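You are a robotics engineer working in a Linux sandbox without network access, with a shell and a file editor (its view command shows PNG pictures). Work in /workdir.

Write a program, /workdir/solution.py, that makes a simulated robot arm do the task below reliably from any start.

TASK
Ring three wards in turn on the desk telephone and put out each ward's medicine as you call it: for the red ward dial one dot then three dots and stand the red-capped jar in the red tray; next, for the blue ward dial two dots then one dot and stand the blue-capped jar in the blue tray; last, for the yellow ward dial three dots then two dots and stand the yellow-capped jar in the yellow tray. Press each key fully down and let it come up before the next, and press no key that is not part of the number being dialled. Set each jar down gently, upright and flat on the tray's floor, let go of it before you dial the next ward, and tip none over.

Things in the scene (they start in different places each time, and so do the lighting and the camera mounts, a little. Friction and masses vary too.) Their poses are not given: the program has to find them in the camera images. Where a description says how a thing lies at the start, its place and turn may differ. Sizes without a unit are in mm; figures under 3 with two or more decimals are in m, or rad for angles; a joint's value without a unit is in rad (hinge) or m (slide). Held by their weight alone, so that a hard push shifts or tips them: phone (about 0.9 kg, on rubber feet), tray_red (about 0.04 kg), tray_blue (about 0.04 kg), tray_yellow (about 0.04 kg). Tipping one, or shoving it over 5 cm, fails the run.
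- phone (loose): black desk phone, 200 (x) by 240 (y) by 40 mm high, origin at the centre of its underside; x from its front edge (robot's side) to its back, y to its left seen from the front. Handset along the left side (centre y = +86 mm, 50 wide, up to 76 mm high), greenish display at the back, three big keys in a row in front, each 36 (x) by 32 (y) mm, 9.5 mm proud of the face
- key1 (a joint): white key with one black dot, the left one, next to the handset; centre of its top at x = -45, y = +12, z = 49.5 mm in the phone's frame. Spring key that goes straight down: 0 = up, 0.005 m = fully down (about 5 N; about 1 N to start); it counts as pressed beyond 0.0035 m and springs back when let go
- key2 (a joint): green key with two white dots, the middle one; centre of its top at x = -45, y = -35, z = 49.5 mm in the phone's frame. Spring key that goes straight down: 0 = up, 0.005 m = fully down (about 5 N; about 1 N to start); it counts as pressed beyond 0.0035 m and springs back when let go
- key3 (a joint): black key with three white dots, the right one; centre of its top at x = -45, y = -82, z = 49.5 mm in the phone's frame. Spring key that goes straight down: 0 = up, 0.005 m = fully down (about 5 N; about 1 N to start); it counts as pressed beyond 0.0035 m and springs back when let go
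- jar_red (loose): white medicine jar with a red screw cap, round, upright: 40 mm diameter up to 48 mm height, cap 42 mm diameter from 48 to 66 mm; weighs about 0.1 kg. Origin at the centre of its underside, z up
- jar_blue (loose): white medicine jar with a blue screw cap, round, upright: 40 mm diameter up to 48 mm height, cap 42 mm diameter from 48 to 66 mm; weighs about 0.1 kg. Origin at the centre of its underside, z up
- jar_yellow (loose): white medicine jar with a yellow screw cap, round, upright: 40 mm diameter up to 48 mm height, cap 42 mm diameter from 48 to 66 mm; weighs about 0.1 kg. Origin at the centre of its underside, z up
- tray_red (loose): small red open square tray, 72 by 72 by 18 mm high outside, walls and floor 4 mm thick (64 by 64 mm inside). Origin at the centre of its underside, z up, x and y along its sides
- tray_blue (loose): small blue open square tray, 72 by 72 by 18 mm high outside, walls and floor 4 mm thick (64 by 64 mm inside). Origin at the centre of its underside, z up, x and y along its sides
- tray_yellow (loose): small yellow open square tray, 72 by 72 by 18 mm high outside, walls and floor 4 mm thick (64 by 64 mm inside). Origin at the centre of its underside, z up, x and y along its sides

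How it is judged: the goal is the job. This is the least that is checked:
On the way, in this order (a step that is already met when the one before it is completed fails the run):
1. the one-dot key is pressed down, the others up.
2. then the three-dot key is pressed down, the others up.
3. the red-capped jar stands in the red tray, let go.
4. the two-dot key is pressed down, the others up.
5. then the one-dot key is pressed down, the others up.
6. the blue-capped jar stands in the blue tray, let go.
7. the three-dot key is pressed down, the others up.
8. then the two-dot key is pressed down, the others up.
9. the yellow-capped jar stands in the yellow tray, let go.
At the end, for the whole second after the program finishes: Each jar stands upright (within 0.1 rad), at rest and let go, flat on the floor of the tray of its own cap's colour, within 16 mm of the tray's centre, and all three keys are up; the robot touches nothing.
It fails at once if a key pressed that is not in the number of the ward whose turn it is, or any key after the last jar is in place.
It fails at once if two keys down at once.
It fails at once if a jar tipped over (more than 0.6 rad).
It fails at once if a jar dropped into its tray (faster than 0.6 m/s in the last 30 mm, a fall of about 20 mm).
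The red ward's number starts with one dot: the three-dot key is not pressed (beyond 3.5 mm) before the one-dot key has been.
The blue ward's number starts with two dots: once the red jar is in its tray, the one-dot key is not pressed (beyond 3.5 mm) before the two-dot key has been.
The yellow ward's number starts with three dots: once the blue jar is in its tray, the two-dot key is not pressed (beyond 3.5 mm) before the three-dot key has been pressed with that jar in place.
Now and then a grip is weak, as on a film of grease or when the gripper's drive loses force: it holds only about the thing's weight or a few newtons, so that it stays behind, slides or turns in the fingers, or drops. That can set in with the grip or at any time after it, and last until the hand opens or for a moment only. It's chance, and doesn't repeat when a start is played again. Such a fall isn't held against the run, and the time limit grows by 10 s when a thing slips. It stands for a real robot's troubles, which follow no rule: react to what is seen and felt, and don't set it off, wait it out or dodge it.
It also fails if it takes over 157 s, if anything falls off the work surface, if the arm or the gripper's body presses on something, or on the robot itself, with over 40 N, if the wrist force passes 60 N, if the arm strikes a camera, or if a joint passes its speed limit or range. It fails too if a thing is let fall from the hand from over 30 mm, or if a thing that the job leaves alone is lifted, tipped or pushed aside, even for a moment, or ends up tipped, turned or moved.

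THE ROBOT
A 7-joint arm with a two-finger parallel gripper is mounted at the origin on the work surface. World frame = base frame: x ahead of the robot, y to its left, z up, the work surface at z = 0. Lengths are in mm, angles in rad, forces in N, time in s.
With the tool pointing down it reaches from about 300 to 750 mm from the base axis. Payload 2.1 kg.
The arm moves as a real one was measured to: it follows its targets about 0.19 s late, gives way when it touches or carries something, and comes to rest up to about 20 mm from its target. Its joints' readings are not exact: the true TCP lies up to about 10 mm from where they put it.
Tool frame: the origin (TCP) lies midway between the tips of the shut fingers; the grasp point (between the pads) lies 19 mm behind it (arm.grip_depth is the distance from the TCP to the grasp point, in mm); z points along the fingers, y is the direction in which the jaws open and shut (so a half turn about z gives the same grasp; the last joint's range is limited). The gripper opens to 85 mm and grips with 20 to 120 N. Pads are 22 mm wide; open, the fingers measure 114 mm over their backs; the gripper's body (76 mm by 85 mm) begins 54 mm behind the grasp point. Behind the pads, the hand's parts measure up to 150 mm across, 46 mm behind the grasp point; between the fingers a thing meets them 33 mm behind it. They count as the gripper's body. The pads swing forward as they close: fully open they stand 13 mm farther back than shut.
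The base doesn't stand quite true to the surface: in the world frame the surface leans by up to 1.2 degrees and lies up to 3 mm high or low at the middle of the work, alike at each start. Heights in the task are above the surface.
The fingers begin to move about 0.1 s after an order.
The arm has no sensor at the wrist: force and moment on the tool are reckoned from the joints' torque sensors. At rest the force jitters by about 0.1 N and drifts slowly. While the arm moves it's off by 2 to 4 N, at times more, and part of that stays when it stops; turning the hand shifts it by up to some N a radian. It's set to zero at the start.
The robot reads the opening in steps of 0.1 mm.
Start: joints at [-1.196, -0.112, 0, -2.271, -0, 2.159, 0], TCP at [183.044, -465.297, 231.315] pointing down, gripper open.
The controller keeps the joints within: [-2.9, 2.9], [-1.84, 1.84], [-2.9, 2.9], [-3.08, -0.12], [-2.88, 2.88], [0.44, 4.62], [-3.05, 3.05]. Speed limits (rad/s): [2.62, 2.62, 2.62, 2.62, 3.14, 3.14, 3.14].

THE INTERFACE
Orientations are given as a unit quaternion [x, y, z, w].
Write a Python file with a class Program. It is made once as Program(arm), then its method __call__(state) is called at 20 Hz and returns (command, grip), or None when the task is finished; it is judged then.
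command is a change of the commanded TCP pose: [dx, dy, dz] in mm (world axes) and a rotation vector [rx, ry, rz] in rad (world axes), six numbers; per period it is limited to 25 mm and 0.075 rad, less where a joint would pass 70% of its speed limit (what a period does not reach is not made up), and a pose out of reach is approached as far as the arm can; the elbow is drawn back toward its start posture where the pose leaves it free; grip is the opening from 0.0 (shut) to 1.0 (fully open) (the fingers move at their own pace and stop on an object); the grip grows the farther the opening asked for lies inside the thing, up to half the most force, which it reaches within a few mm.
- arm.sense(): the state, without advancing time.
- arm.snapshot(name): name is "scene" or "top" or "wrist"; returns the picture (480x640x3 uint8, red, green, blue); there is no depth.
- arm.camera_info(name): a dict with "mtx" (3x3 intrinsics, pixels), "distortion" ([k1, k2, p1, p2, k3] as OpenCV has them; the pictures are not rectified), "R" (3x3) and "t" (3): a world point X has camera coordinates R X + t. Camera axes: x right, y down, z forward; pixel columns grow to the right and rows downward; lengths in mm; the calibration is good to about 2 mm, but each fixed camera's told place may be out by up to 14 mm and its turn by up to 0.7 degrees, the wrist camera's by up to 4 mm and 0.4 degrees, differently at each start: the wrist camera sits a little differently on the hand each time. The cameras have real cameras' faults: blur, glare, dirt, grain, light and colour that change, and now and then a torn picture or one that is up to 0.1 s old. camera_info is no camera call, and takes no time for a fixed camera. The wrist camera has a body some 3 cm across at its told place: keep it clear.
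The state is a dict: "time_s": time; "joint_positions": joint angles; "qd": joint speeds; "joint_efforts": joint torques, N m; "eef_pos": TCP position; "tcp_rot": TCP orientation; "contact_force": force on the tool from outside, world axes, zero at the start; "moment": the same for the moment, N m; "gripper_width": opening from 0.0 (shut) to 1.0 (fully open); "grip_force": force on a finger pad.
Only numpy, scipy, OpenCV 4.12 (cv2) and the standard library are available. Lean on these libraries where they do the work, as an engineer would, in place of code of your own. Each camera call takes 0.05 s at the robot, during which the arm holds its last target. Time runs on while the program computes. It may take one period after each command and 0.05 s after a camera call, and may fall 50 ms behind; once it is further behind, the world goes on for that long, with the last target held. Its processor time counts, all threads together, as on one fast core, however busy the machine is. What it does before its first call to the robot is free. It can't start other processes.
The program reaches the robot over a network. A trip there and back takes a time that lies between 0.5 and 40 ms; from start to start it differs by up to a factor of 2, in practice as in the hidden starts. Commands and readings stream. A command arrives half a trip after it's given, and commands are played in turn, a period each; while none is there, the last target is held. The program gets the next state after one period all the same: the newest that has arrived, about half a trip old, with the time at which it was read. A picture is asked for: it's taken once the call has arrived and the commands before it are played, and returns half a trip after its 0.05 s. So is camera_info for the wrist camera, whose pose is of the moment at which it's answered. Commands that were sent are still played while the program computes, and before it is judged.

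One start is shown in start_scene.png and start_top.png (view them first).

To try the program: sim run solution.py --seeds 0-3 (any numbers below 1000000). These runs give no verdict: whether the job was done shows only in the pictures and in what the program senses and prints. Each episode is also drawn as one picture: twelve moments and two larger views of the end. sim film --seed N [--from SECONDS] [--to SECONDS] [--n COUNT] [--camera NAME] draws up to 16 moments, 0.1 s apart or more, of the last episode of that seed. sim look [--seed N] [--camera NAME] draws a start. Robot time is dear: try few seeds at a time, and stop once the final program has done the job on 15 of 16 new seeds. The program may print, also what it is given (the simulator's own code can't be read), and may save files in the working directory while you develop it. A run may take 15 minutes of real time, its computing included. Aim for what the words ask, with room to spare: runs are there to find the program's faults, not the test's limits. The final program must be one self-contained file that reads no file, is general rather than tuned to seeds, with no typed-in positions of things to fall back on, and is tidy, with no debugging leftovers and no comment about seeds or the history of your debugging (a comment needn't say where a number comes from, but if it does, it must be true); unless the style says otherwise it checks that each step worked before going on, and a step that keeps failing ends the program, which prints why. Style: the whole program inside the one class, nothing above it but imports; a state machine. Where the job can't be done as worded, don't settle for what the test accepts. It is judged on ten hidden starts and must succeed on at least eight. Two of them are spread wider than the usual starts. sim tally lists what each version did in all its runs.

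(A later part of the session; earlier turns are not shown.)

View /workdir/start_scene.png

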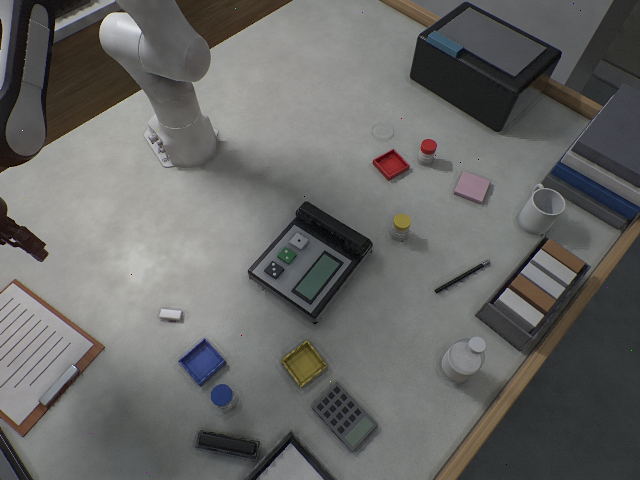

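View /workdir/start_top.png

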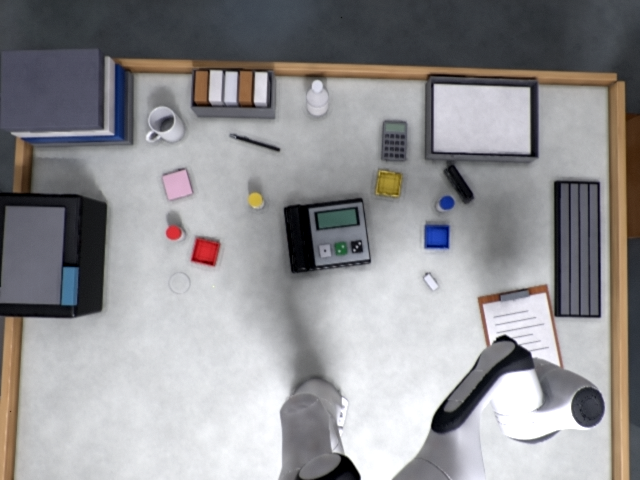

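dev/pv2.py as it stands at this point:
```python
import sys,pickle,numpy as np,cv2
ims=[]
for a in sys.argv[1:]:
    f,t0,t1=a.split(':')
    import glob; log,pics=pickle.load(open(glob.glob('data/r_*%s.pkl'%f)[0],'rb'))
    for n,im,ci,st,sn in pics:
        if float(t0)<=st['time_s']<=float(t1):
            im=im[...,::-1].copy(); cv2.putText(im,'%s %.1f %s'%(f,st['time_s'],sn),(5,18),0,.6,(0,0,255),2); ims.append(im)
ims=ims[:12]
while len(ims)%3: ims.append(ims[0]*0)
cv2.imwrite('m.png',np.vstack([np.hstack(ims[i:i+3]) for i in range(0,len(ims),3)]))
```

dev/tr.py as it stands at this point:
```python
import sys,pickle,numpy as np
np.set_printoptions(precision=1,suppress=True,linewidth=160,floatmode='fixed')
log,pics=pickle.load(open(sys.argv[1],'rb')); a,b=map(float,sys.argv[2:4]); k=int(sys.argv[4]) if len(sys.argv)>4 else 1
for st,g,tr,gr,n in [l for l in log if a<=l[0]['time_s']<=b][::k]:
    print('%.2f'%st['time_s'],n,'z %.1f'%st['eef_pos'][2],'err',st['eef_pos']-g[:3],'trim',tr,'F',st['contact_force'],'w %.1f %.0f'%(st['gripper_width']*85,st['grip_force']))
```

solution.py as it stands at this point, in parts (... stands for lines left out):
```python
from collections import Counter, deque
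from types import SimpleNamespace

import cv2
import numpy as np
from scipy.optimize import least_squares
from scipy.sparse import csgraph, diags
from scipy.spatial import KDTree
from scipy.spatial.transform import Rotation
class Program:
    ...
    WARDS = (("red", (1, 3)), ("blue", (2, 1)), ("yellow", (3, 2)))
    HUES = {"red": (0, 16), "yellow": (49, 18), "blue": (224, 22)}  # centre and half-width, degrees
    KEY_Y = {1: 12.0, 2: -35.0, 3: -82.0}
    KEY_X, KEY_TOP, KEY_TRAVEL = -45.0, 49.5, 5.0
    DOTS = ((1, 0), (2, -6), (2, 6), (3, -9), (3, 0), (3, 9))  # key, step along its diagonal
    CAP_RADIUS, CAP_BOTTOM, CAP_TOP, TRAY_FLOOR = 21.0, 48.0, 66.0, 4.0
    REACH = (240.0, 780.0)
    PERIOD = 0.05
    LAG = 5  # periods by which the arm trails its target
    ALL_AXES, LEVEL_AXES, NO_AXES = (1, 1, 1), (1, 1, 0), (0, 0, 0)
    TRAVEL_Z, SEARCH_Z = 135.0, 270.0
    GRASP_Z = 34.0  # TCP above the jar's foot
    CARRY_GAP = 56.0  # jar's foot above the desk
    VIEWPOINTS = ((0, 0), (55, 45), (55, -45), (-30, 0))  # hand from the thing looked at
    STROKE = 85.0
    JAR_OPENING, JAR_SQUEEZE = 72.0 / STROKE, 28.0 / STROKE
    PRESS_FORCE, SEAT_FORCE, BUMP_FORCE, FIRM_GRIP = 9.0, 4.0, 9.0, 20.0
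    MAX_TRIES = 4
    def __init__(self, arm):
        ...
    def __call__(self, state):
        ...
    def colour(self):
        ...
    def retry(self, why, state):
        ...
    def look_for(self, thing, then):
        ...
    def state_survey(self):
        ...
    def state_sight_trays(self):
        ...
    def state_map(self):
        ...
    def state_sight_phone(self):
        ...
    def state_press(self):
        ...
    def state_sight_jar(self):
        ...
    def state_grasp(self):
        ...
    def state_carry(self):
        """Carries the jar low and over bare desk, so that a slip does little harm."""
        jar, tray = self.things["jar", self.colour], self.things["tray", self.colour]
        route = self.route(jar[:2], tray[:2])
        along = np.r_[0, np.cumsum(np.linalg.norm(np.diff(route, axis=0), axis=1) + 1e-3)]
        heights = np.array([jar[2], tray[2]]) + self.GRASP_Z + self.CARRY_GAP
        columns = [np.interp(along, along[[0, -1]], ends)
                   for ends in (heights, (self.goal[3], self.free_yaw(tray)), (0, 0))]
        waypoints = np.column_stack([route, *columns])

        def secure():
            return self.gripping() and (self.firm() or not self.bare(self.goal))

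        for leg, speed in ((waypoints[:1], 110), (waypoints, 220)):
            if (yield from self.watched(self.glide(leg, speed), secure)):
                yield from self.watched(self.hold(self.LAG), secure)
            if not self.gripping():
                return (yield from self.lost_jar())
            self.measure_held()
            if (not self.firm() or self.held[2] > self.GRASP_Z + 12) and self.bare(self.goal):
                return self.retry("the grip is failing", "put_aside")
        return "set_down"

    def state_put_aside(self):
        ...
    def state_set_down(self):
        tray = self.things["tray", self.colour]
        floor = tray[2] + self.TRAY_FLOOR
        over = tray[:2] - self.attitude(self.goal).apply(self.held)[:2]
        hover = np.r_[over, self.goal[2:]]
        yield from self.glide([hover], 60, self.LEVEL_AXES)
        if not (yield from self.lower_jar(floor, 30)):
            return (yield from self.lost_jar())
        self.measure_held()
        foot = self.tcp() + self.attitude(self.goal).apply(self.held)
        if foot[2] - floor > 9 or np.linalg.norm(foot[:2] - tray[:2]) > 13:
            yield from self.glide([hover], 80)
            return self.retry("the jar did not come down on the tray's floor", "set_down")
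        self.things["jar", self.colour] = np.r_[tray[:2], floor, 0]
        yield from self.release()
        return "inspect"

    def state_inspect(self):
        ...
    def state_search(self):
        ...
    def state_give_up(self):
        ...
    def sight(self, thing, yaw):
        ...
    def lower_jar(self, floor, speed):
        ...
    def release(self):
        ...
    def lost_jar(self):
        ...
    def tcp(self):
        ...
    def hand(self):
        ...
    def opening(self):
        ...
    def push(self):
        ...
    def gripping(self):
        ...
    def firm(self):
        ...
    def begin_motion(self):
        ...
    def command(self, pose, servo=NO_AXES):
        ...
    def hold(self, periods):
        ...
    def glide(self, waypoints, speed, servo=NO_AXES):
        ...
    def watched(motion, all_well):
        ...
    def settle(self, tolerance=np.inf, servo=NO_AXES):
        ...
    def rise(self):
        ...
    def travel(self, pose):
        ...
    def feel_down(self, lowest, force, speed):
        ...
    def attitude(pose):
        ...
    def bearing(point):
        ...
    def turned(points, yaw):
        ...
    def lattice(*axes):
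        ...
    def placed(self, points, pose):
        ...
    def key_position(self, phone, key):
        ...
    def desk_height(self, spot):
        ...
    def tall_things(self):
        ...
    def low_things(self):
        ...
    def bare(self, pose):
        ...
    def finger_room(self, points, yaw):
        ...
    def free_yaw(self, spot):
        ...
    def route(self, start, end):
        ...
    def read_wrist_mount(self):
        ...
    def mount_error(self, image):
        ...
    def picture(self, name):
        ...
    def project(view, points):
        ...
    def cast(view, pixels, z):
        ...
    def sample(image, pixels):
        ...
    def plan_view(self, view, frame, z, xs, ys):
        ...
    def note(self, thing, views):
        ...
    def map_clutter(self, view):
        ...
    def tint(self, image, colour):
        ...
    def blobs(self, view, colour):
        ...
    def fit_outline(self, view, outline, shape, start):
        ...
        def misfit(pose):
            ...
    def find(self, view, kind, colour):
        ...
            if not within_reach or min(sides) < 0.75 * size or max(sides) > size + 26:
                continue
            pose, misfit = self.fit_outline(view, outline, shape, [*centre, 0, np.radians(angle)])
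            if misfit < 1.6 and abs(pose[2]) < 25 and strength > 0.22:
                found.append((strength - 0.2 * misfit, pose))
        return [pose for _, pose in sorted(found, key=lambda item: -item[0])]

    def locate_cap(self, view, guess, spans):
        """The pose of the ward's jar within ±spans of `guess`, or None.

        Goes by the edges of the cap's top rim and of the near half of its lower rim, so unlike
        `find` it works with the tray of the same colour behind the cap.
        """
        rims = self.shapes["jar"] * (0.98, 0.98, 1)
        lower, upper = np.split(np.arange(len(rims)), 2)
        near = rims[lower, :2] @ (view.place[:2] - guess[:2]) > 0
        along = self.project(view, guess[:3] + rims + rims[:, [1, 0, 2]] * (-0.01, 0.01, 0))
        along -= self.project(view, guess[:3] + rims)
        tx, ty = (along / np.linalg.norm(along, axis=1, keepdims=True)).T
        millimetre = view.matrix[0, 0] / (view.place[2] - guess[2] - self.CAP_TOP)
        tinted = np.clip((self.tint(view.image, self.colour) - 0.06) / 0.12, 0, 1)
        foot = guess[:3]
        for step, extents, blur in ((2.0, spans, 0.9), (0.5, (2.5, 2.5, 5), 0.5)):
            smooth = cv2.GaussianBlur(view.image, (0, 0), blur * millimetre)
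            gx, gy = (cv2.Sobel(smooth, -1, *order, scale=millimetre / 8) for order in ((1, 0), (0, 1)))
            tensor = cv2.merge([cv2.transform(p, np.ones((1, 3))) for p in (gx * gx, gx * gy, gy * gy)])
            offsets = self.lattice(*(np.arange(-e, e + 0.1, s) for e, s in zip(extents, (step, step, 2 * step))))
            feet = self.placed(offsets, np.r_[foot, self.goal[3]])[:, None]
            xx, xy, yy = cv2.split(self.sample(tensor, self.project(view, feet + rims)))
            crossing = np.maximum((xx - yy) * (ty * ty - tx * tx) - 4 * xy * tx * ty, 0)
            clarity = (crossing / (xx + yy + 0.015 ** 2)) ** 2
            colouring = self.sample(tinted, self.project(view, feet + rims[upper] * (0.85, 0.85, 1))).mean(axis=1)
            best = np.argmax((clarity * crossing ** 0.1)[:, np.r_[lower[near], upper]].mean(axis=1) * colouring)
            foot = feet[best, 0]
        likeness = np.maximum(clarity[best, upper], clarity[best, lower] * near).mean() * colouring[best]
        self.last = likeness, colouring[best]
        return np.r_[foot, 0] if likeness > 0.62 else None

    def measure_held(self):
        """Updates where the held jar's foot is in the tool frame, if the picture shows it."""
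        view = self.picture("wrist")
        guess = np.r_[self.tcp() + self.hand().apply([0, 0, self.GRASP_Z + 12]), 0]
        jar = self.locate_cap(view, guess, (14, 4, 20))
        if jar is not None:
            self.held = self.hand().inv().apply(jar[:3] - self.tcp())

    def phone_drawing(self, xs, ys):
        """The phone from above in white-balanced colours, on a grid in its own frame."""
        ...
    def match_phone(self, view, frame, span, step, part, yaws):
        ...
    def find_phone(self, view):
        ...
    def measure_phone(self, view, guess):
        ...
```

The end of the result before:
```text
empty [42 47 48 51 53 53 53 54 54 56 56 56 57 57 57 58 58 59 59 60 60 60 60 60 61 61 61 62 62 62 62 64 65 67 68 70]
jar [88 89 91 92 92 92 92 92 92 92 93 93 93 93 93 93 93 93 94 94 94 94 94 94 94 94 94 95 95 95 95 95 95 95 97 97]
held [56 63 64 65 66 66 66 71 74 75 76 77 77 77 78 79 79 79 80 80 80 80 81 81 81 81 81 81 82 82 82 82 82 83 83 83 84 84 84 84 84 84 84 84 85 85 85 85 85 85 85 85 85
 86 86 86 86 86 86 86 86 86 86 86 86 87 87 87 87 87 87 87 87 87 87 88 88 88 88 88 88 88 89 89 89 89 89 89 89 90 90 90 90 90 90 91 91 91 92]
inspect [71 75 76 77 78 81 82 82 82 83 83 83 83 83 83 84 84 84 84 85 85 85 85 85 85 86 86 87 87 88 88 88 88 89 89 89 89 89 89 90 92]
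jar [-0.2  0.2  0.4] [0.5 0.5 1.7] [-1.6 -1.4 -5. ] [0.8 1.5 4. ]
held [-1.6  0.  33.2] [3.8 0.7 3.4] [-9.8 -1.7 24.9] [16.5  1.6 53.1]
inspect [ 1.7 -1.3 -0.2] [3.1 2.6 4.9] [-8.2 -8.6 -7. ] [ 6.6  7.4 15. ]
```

```bash
cd /workdir; python3 - <<'E'
s=open('solution.py').read()
i=s.index("    def locate_cap("); j=s.index("    def measure_held")
s=s[:i]+'''    def locate_cap(self, view, guess, spans):
        """The pose of the ward's jar within ±spans of `guess`, or None.

        Goes by the edges of the cap's top rim and of the near half of its lower rim, so unlike
        `find` it works with the tray of the same colour behind the cap.
        """
        rims = self.shapes["jar"] * (0.98, 0.98, 1)
        toward = view.place[:2] - guess[:2]
        facing = rims[:, :2] @ toward / np.linalg.norm(toward) / self.CAP_RADIUS
        upper = rims[:, 2] == self.CAP_TOP
        face, body = rims[upper] * (0.85, 0.85, 1), rims[~upper & (facing > 0.5)] * (1.12, 1.12, 1)
        rims = rims[upper | (facing > 0.3)]
        along = self.project(view, guess[:3] + rims + rims[:, [1, 0, 2]] * (-0.01, 0.01, 0))
        along -= self.project(view, guess[:3] + rims)
        tx, ty = (along / np.linalg.norm(along, axis=1, keepdims=True)).T
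        millimetre = view.matrix[0, 0] / (view.place[2] - guess[2] - self.CAP_TOP)
        tint = self.tint(view.image, self.colour)
        foot = guess[:3]
        for step, extents, blur in ((2.0, spans, 0.9), (0.5, (2.5, 2.5, 5), 0.5)):
            smooth = cv2.GaussianBlur(view.image, (0, 0), blur * millimetre)
            gx, gy = (cv2.Sobel(smooth, -1, *order, scale=millimetre / 8) for order in ((1, 0), (0, 1)))
            tensor = cv2.merge([cv2.transform(p, np.ones((1, 3))) for p in (gx * gx, gx * gy, gy * gy)])
            offsets = self.lattice(*(np.arange(-e, e + 0.1, s) for e, s in zip(extents, (step, step, 1.5 * step))))
            feet = self.placed(offsets, np.r_[foot, self.goal[3]])[:, None]
            xx, xy, yy = cv2.split(self.sample(tensor, self.project(view, feet + rims)))
            crossing = np.maximum((xx - yy) * (ty * ty - tx * tx) - 4 * xy * tx * ty, 0)
            clarity = (crossing / (xx + yy + 0.012 ** 2)) ** 2
            on_face, on_body = (self.sample(tint, self.project(view, feet + ring)) for ring in (face, body))
            colouring = np.clip((on_face - 0.06) / 0.12, 0, 1).mean(axis=1)
            colouring *= 1 - 0.3 * np.minimum(on_body.mean(axis=1) / (on_face.mean(axis=1) + 0.01), 1) ** 2
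            best = np.argmax((clarity * crossing ** 0.1).mean(axis=1) * colouring)
            foot, likeness = feet[best, 0], clarity[best].mean() * colouring[best]
        self.last = likeness, colouring[best]
        return np.r_[foot, 0] if likeness > 0.45 else None

'''+s[j:]
open('solution.py','w').write(s)
E
python3 dev/v4.py
```

```text
empty [40 41 42 44 44 45 46 46 46 46 46 46 47 47 47 48 49 49 49 49 49 49 50 50 50 50 51 51 51 51 52 52 52 54 54 59]
jar [85 85 86 86 87 87 87 87 87 87 88 88 89 89 89 89 89 89 89 90 90 91 91 91 92 92 92 92 92 93 93 93 93 93 94 96]
held [53 57 57 57 58 59 59 60 65 69 70 70 70 71 71 71 71 72 72 72 72 73 73 73 73 73 74 74 74 74 74 74 74 74 75 75 75 75 75 75 75 75 75 76 76 76 76 76 76 77 77 77 77
 77 77 77 77 78 78 78 79 79 79 79 79 79 79 79 79 79 79 80 80 80 80 80 81 81 81 81 81 81 81 81 82 82 82 82 83 84 84 84 84 84 84 84 84 85 85]
inspect [64 66 68 68 70 70 71 71 72 73 73 73 74 74 75 75 75 75 75 76 76 76 77 77 78 78 78 78 78 79 79 80 80 80 80 80 81 82 82 84 85]
jar [-0.1  0.2  0.1] [0.5 0.6 1.9] [-1.2 -1.4 -5. ] [0.8 1.9 4.7]
held [-1.9  0.  32.9] [2.8 0.7 2. ] [-9.8 -1.7 25.2] [ 3.9  1.6 36.5]
inspect [ 2.7 -1.3 -3.7] [2.5 2.3 2.4] [-5.  -5.6 -9.2] [7.  4.4 0.5]
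```

```bash
cd /workdir; python3 - <<'E'
s=open('solution.py').read()
s=s.replace("if likeness > 0.45 else","if likeness > 0.6 else")
s=s.replace('''            self.measure_held()
            if (not self.firm() or self.held[2] > self.GRASP_Z + 12) and self.bare(self.goal):
''','''            if self.firm():
                self.measure_held()
            if (not self.firm() or self.held[2] > self.GRASP_Z + 12) and self.bare(self.goal):
''')
s=s.replace('''        for leg, speed in ((waypoints[:1], 110), (waypoints, 220)):
            if (yield from self.watched(self.glide(leg, speed), secure)):
                yield from self.watched(self.hold(self.LAG), secure)
''','''        for leg, speed in ((waypoints[:1], 110), (waypoints, 220)):
            arrived = yield from self.watched(chain(self.glide(leg, speed), self.hold(self.LAG)), secure)
''').replace('''            if self.firm():
                self.measure_held()
            if (not self.firm() or self.held[2] > self.GRASP_Z + 12) and self.bare(self.goal):
''','''            if arrived:
                self.measure_held()
            if not arrived or (self.held[2] > self.GRASP_Z + 12 and self.bare(self.goal)):
''').replace("from types import","from itertools import chain\nfrom types import")
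open('solution.py','w').write(s)
E
cat > dev/drop.py <<'E'

class Program(Logged):
    """loosens the fingers once per ward during the carry"""
    def __init__(s,arm):
        Logged.__init__(s,arm); s.done_w=set(); s.k=0; s.left=0; s.rng=np.random.default_rng(); s.at=None
    def route(s,a,b):
        r=Logged.route(s,a,b); L=np.linalg.norm(np.diff(r,axis=0),axis=1).sum(); s.k=0
        s.at=None if s.ward in s.done_w else int(s.rng.uniform(12,30+L/11+15)); return r
    def __call__(s,st):
        r=Logged.__call__(s,st)
        if r is None: return r
        s.k+=1
        if s.at is not None and s.k>=s.at and s.state in('carry','set_down'):
            s.at=None; s.left=5; s.done_w.add(s.ward); s.seq.append('DROP@%.1f%s'%(st['time_s'],s.tcp()))
        if s.left>0: s.left-=1; return r[0],42.6/85
        return r
E
python3 dev/mk.py dev/drop.py; sim run dev/run.py --seeds 100-103
```

```text
seed 100: stopped at 64.83 s: the program stopped with an error, or used up its computing time (64.83 s, 1.16 s of it while the program computed)
  peaks (forces smoothed over 0.04 s; joint_speed as a share of its limit): {'wrist_N': 11.57, 'joint_speed': 0.34}
  printed:
    Traceback (most recent call last):
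      File "/workdir/dev/run.py", line 787, in __call__
        r=Logged.__call__(s,st)
      File "/workdir/dev/run.py", line 761, in __call__
        if r is None or (st['time_s']>155 and len(s.log)%100==0): s.dump()
                                                                  ~~~~~~^^
      File "/workdir/dev/run.py", line 754, in dump
        pickle.dump((s.log,s.arm.pics),open(f,'wb')); print(f, ' '.join(s.seq))
        ~~~~~~~~~~~^^^^^^^^^^^^^^^^^^^^^^^^^^^^^^^^^
    OSError: [Errno 27] File too large
    24 s, red ward: the grip is failing
    25 s, red ward: the jar slipped out of the fingers
    30 s, red ward: the jar is not where expected
    40 s, red ward: no camera shows the red jar upright
    48 s, red ward: no camera shows the red jar upright
    56 s, red ward: no camera shows the red jar upright
    65 s, red ward: no camera shows the red jar upright
    giving up at the red ward: the step above keeps failing
seed 101: ran (50.26 s, 2.52 s of it while the program computed)
  peaks (forces smoothed over 0.04 s; joint_speed as a share of its limit): {'wrist_N': 11.51, 'joint_speed': 0.34}
  printed:
    23 s, red ward: the grip is failing
    24 s, red ward: the jar slipped out of the fingers
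    28 s, red ward: the jar is not where expected
    35 s, red ward: the jar is not where expected
    42 s, red ward: the jar is not where expected
    49 s, red ward: the jar is not where expected
    giving up at the red ward: the step above keeps failing
    /workdir/data/r_1799219478811092346.pkl survey@0 s_trays@0 map@6 
      s_phone@7 press@9 k[-3.2  0.3 -2.2] k[-0.7  0.3 -0. ] s_jar@16 grasp@19 carry@22 DROP@22.5[393.  254.7  69.3] put_aside@23 s_jar@24 [nocap 0.08] [nocap 0.19] [nocap 0.04] [nocap 0.11] search@28 s_jar@30 [nocap 0.17] [nocap 0.17] [nocap 0.19] [nocap 0.18] search@35 s_jar@37 [nocap 0.17] [nocap 0.16] [nocap 0.19] [nocap 0.17] search@42 s_jar@43 [nocap 0.16] [nocap 0.16] [nocap 0.19] [nocap 0.18] give_up@49 done@49
seed 102: ran (52.5 s, 2.83 s of it while the program computed)
  peaks (forces smoothed over 0.04 s; joint_speed as a share of its limit): {'wrist_N': 14.01, 'joint_speed': 0.39}
  printed:
    24 s, red ward: the grip is failing
    25 s, red ward: the jar slipped out of the fingers
    30 s, red ward: the jar is not where expected
    37 s, red ward: the jar is not where expected
    44 s, red ward: the jar is not where expected
    51 s, red ward: the jar is not where expected
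    giving up at the red ward: the step above keeps failing
    /workdir/data/r_1799219478771982958.pkl survey@0 s_trays@0 map@6 
      s_phone@7 press@9 k[-0.6 -0.1 -2.5] k[-3.6  1.5 -1.1] s_jar@17 grasp@19 carry@22 h[-8.3  0.3 27.4] DROP@23.4[429.9 270.2  73.3] put_aside@24 s_jar@25 [nocap 0.21] [nocap 0.17] [nocap 0.19] [nocap 0.24] search@30 s_jar@31 [nocap 0.33] [nocap 0.14] [nocap 0.25] [nocap 0.44] search@37 s_jar@39 [nocap 0.37] [nocap 0.15] [nocap 0.21] [nocap 0.45] search@44 s_jar@46 [nocap 0.39] [nocap 0.14] [nocap 0.22] [nocap 0.47] give_up@51 done@51
seed 103: ran (55.78 s, 2.53 s of it while the program computed)
  peaks (forces smoothed over 0.04 s; joint_speed as a share of its limit): {'wrist_N': 11.41, 'joint_speed': 0.38}
  printed:
    22 s, red ward: the grip is failing
    23 s, red ward: the jar slipped out of the fingers
    28 s, red ward: the jar is not where expected
    37 s, red ward: the jar is not where expected
    46 s, red ward: the jar is not where expected
    54 s, red ward: the jar is not where expected
    giving up at the red ward: the step above keeps failing
    /workdir/data/r_1799219478782156297.pkl survey@0 s_trays@0 map@6 
      s_phone@6 press@9 k[-1.5  0.9 -1.7] k[-4.4  1.8  0.2] s_jar@16 grasp@18 carry@20 h[-2.9 -0.4 35. ] DROP@22.1[ 398.  -228.4   84.7] put_aside@22 s_jar@23 [nocap 0.00] [nocap 0.06] [nocap 0.00] [nocap 0.00] search@28 s_jar@31 [nocap 0.03] [nocap 0.07] [nocap 0.01] [nocap 0.05] search@37 s_jar@40 [nocap 0.19] [nocap 0.20] [nocap 0.17] [nocap 0.21] search@45 s_jar@49 [nocap 0.03] [nocap 0.06] [nocap 0.01] [nocap 0.04] give_up@54 done@54
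seed 100 drawn, picture: /workdir/pics/film_27_100.png
seed 101 drawn, picture: /workdir/pics/film_27_101.png
seed 102 drawn, picture: /workdir/pics/film_27_102.png
seed 103 drawn, picture: /workdir/pics/film_27_103.png
4 run
```

```bash
cd /workdir; python3 dev/pv2.py 2346:25:30 2958:26:31 6297:24:28.5; sim film --seed 102 --from 23.2 --to 25.4 --n 12 --camera wrist
```

View /workdir/m.png

View /workdir/pics/film_27_103.png

```text
picture: /workdir/pics/part_0_102.png
```

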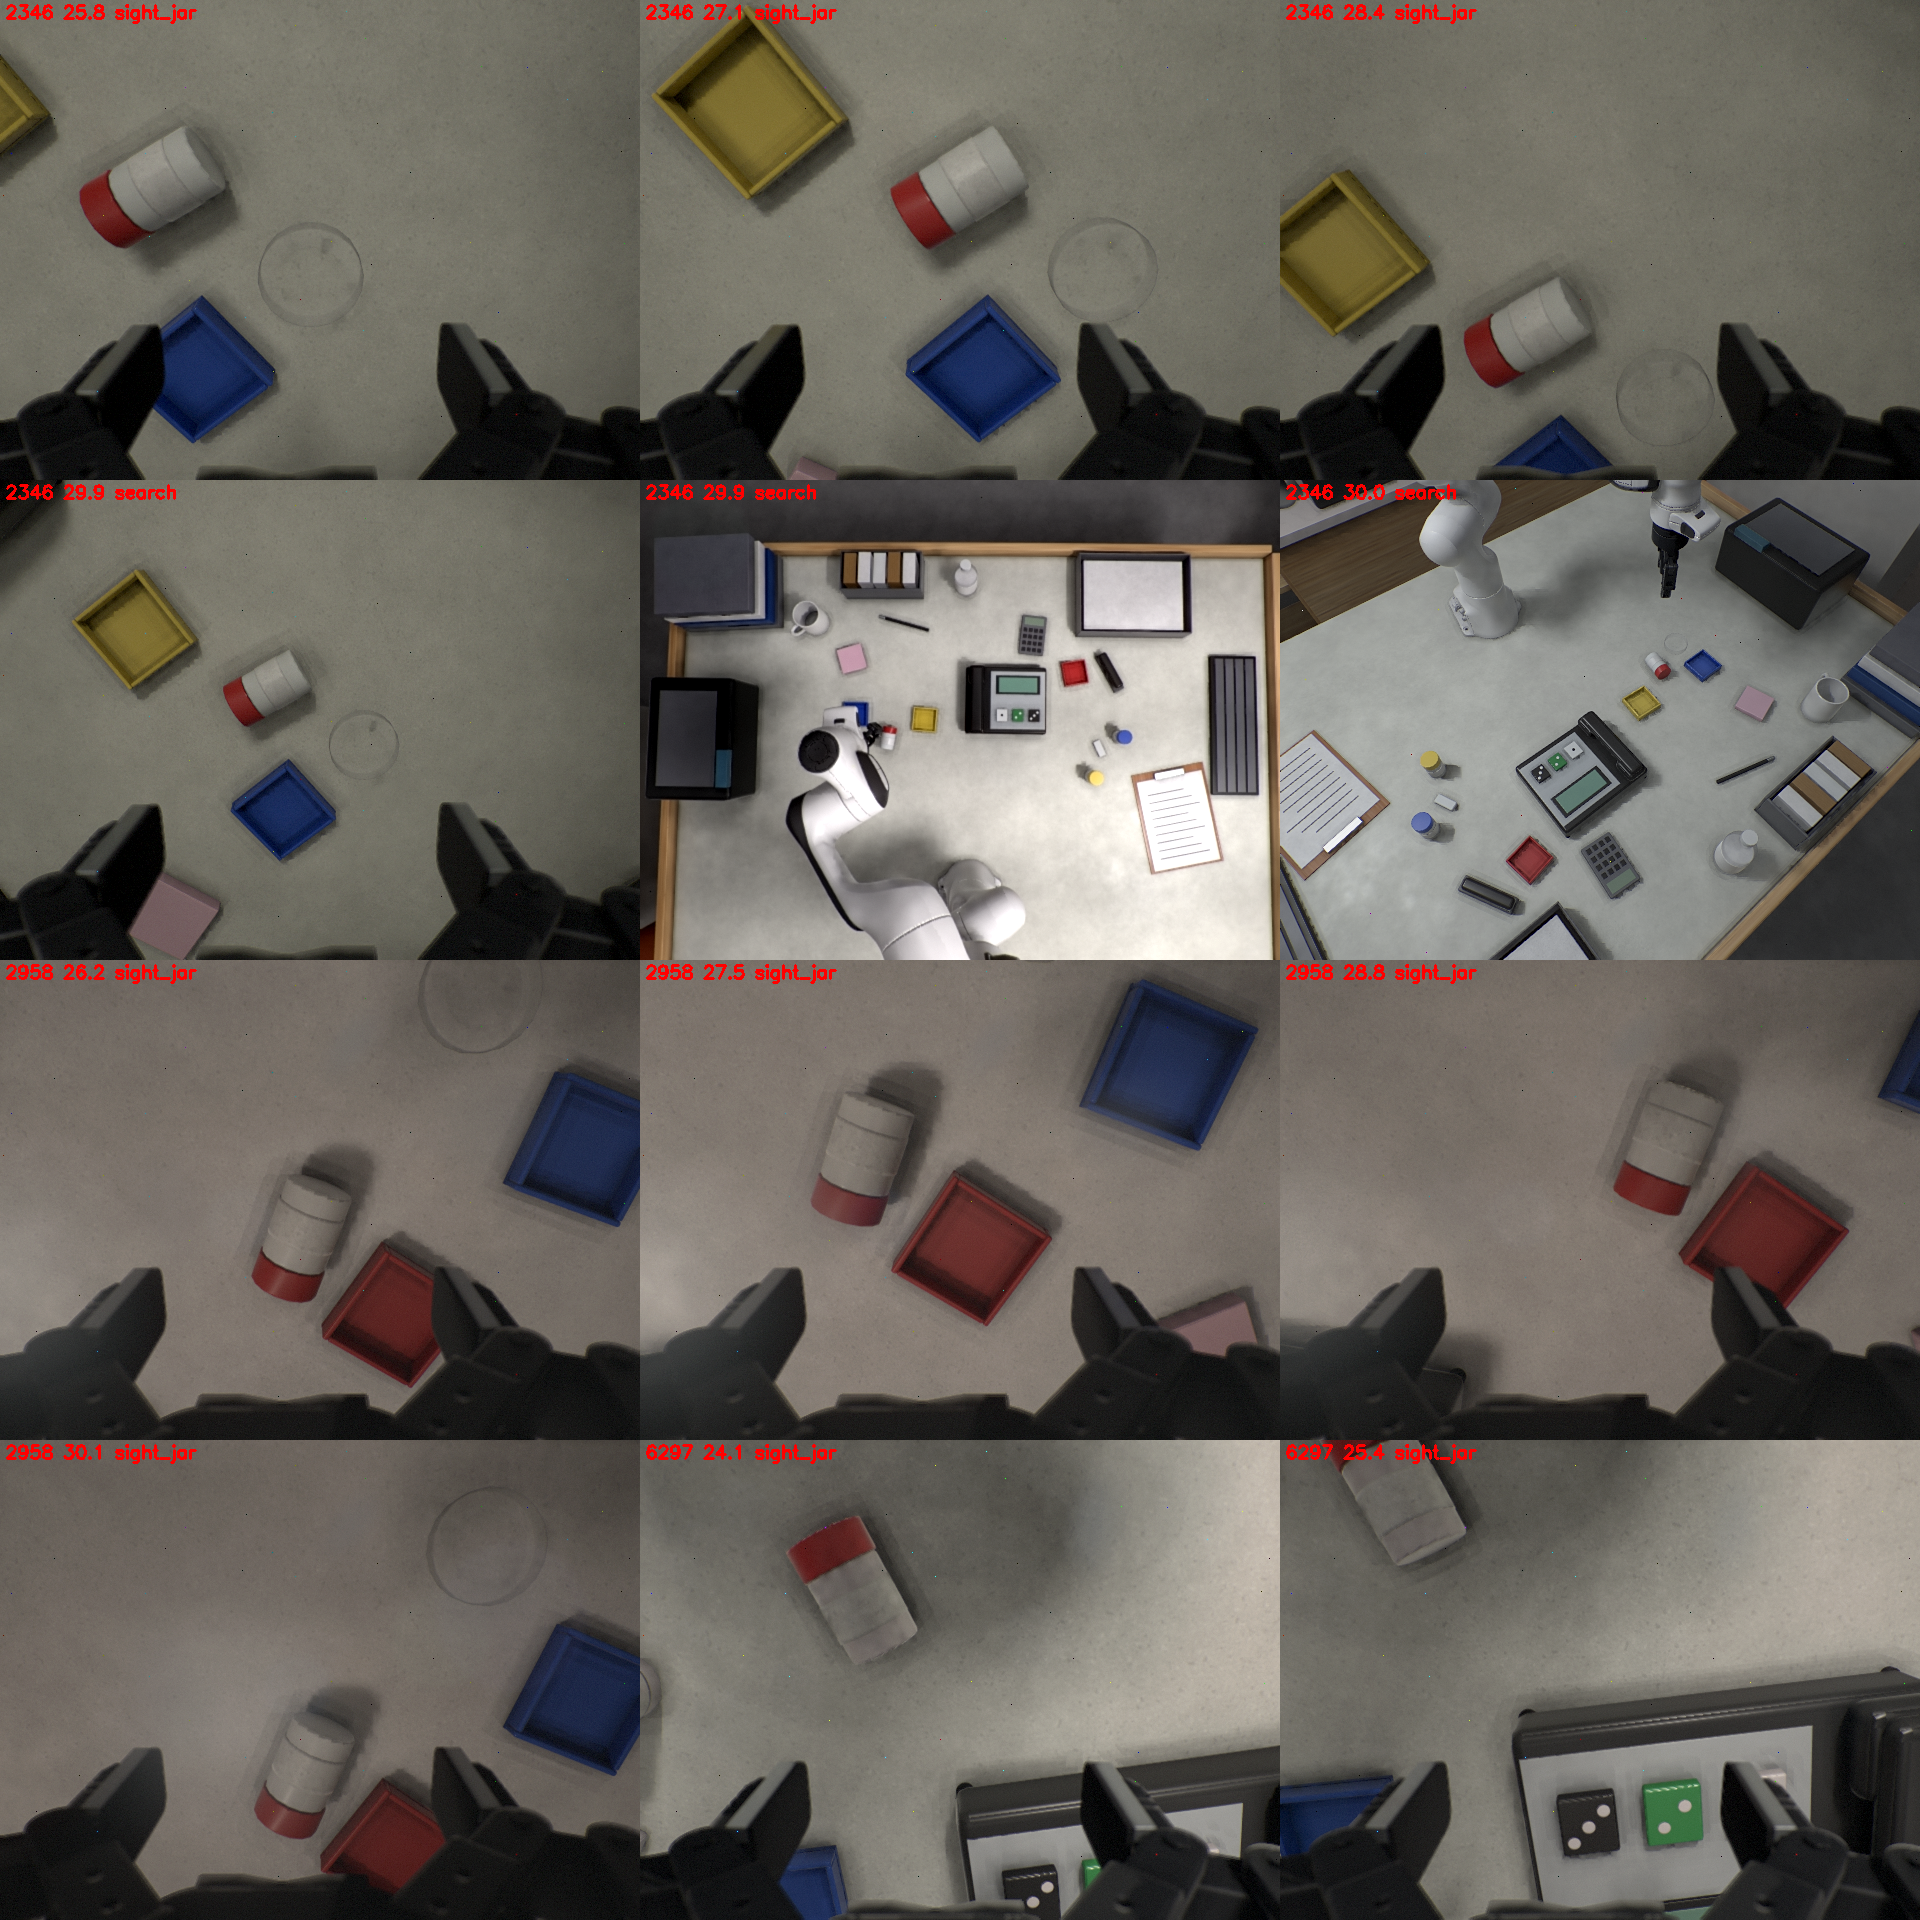

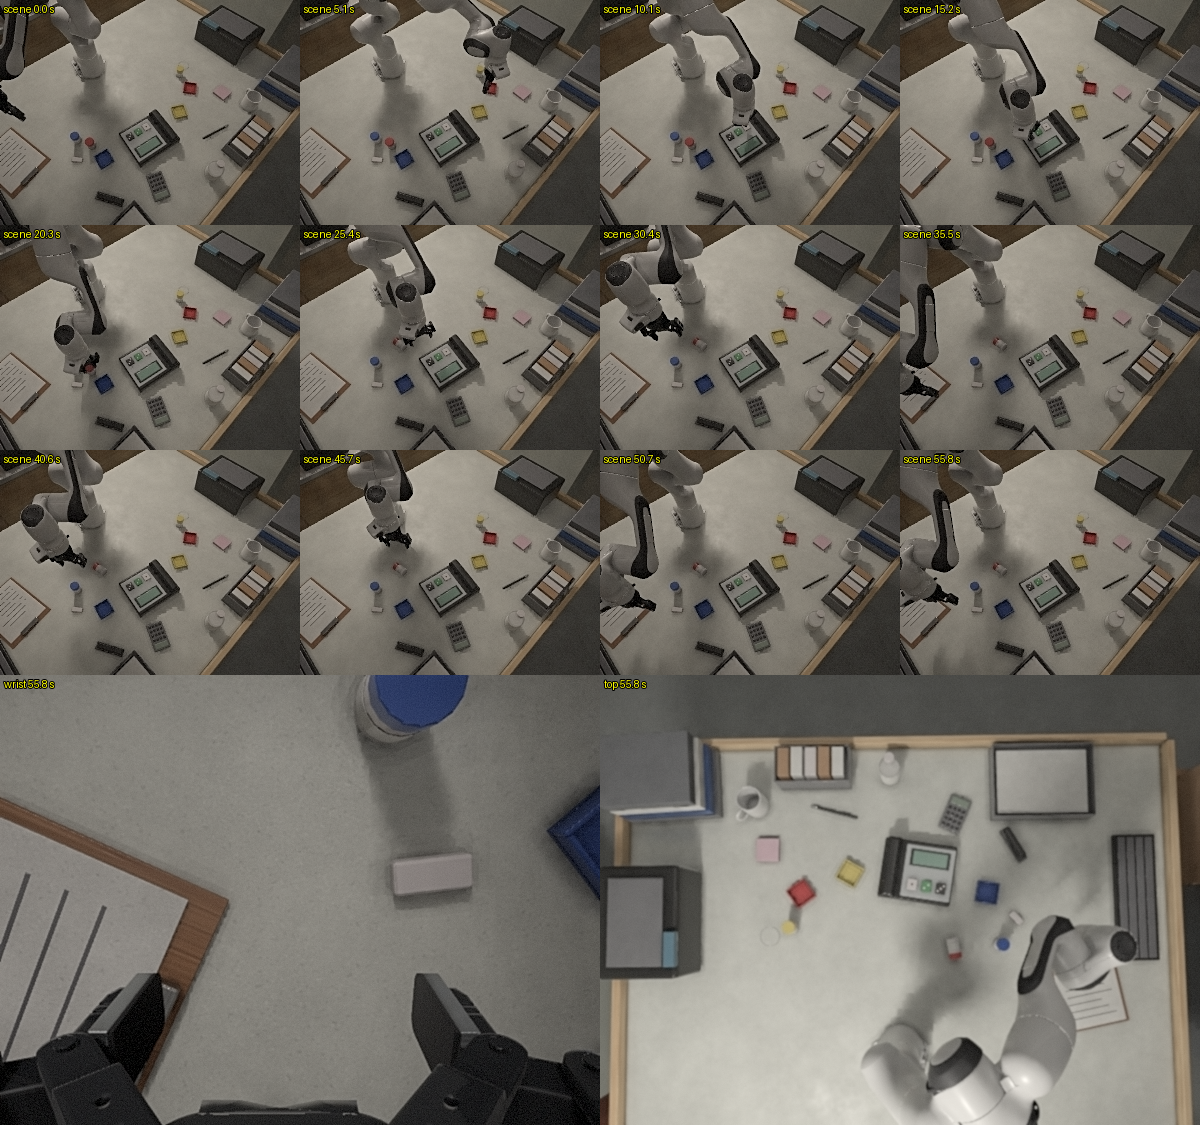

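```bash
cd /workdir; sim film --seed 103 --from 22.0 --to 23.2 --n 12 --camera wrist;  python3 dev/tr.py data/r_1799219478782156297.pkl 22 23.3 1
```

View /workdir/pics/part_0_102.png

```text
picture: /workdir/pics/part_1_103.png
22.03 carry z 84.5 err [ 22.6 -52.7 -10.2] trim [ 0.0 -0.0  0.0] F [-0.7  1.0 -2.1] w 39.8 60
22.08 carry z 84.7 err [ 18.0 -54.2  -9.8] trim [ 0.0 -0.0  0.0] F [-1.2  1.3 -1.4] w 39.8 60
22.13 carry z 85.0 err [ 13.5 -55.7  -9.3] trim [ 0.0 -0.0  0.0] F [-0.8  1.5 -1.1] w 39.8 60
22.18 carry z 85.5 err [  9.9 -56.9  -8.7] trim [ 0.0 -0.0  0.0] F [-1.4  0.8 -1.9] w 39.8 60
22.23 put_aside z 86.0 err [  7.2 -46.7  -5.9] trim [-0.8 -0.0  0.0] F [-1.5  1.2 -0.4] w 42.3 0
22.28 put_aside z 86.7 err [  5.7 -36.1  -3.0] trim [-1.5 -0.0  0.0] F [-3.7  0.9  0.6] w 42.5 0
22.33 put_aside z 87.4 err [  5.0 -25.2   0.0] trim [-2.2 -0.0  0.0] F [-0.0  1.3 -1.1] w 42.5 0
22.38 put_aside z 88.0 err [  4.7 -15.0   2.8] trim [-2.8 -0.0  0.0] F [-1.7  1.8  0.1] w 42.5 0
22.43 put_aside z 88.1 err [ 4.2 -7.1  5.2] trim [-3.3  0.8  0.0] F [-1.0  2.9 -1.3] w 42.5 0
22.48 put_aside z 87.7 err [ 3.4 -2.1  7.0] trim [-3.8  1.0  0.0] F [-0.3  3.0 -0.7] w 37.9 0
22.53 put_aside z 86.6 err [2.2 0.3 5.6] trim [-2.6  0.7  0.0] F [-0.2  1.6 -0.8] w 30.6 0
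22.58 put_aside z 85.1 err [0.7 1.0 2.5] trim [-1.8  0.5  0.0] F [ 0.6  2.0 -0.8] w 28.0 0
22.63 put_aside z 83.5 err [-0.8  1.3 -2.9] trim [-1.3  0.4  0.0] F [-1.6  1.9 -0.7] w 28.0 0
22.68 put_aside z 82.3 err [ -2.0   1.6 -10.4] trim [-0.9  0.3  0.0] F [-0.6  2.8 -0.5] w 32.7 0
22.73 put_aside z 81.6 err [ -2.8   1.7 -19.4] trim [-0.6  0.2  0.0] F [-0.2  1.9 -1.0] w 39.9 0
22.78 put_aside z 81.5 err [ -3.0   1.6 -28.9] trim [-0.4  0.1  0.0] F [ 0.7  1.8 -0.2] w 47.3 0
22.83 put_aside z 81.9 err [ -2.8   1.3 -37.4] trim [-0.3  0.1  0.0] F [-0.2  1.8 -1.0] w 54.7 0
22.88 put_aside z 83.3 err [ -2.0   0.8 -43.2] trim [-0.2  0.1  0.0] F [-0.4  1.6 -1.5] w 62.1 0
22.93 put_aside z 86.2 err [ -1.0   0.0 -45.2] trim [-0.2  0.0  0.0] F [-1.3  1.6 -2.6] w 69.1 0
22.98 put_aside z 90.9 err [ -0.2  -0.7 -43.0] trim [-0.1  0.0  0.0] F [-1.7  1.6 -2.0] w 71.9 0
23.03 put_aside z 97.3 err [  0.6  -1.5 -37.5] trim [-0.1  0.0  0.0] F [-0.3  2.2 -1.9] w 71.9 0
23.08 put_aside z 104.8 err [  1.6  -2.4 -30.2] trim [-0.1  0.0  0.0] F [-0.4  1.6 -2.2] w 72.1 0
23.13 sight_jar z 112.4 err [  2.5  -3.3 -22.6] trim [-0.0  0.0  0.0] F [-0.3  2.1 -2.0] w 72.1 0
23.18 sight_jar z 119.2 err [  3.1  -4.0 -15.8] trim [-0.0  0.0  0.0] F [ 0.6  0.4 -0.6] w 72.1 0
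23.23 sight_jar z 124.7 err [  3.2  -4.4 -10.3] trim [-0.0  0.0  0.0] F [ 0.3  1.3 -0.4] w 72.1 0
23.28 sight_jar z 128.5 err [ 2.8 -4.5 -6.5] trim [-0.0  0.0  0.0] F [-1.7  1.6 -0.4] w 76.6 0
```

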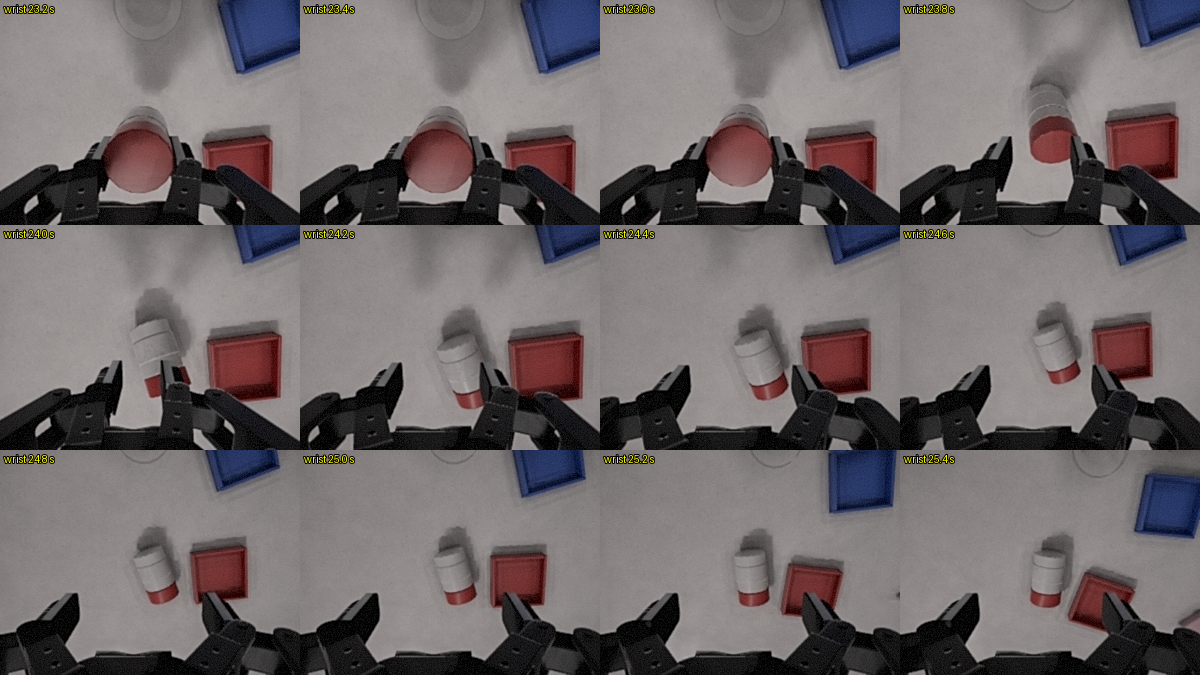

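View /workdir/pics/part_1_103.png

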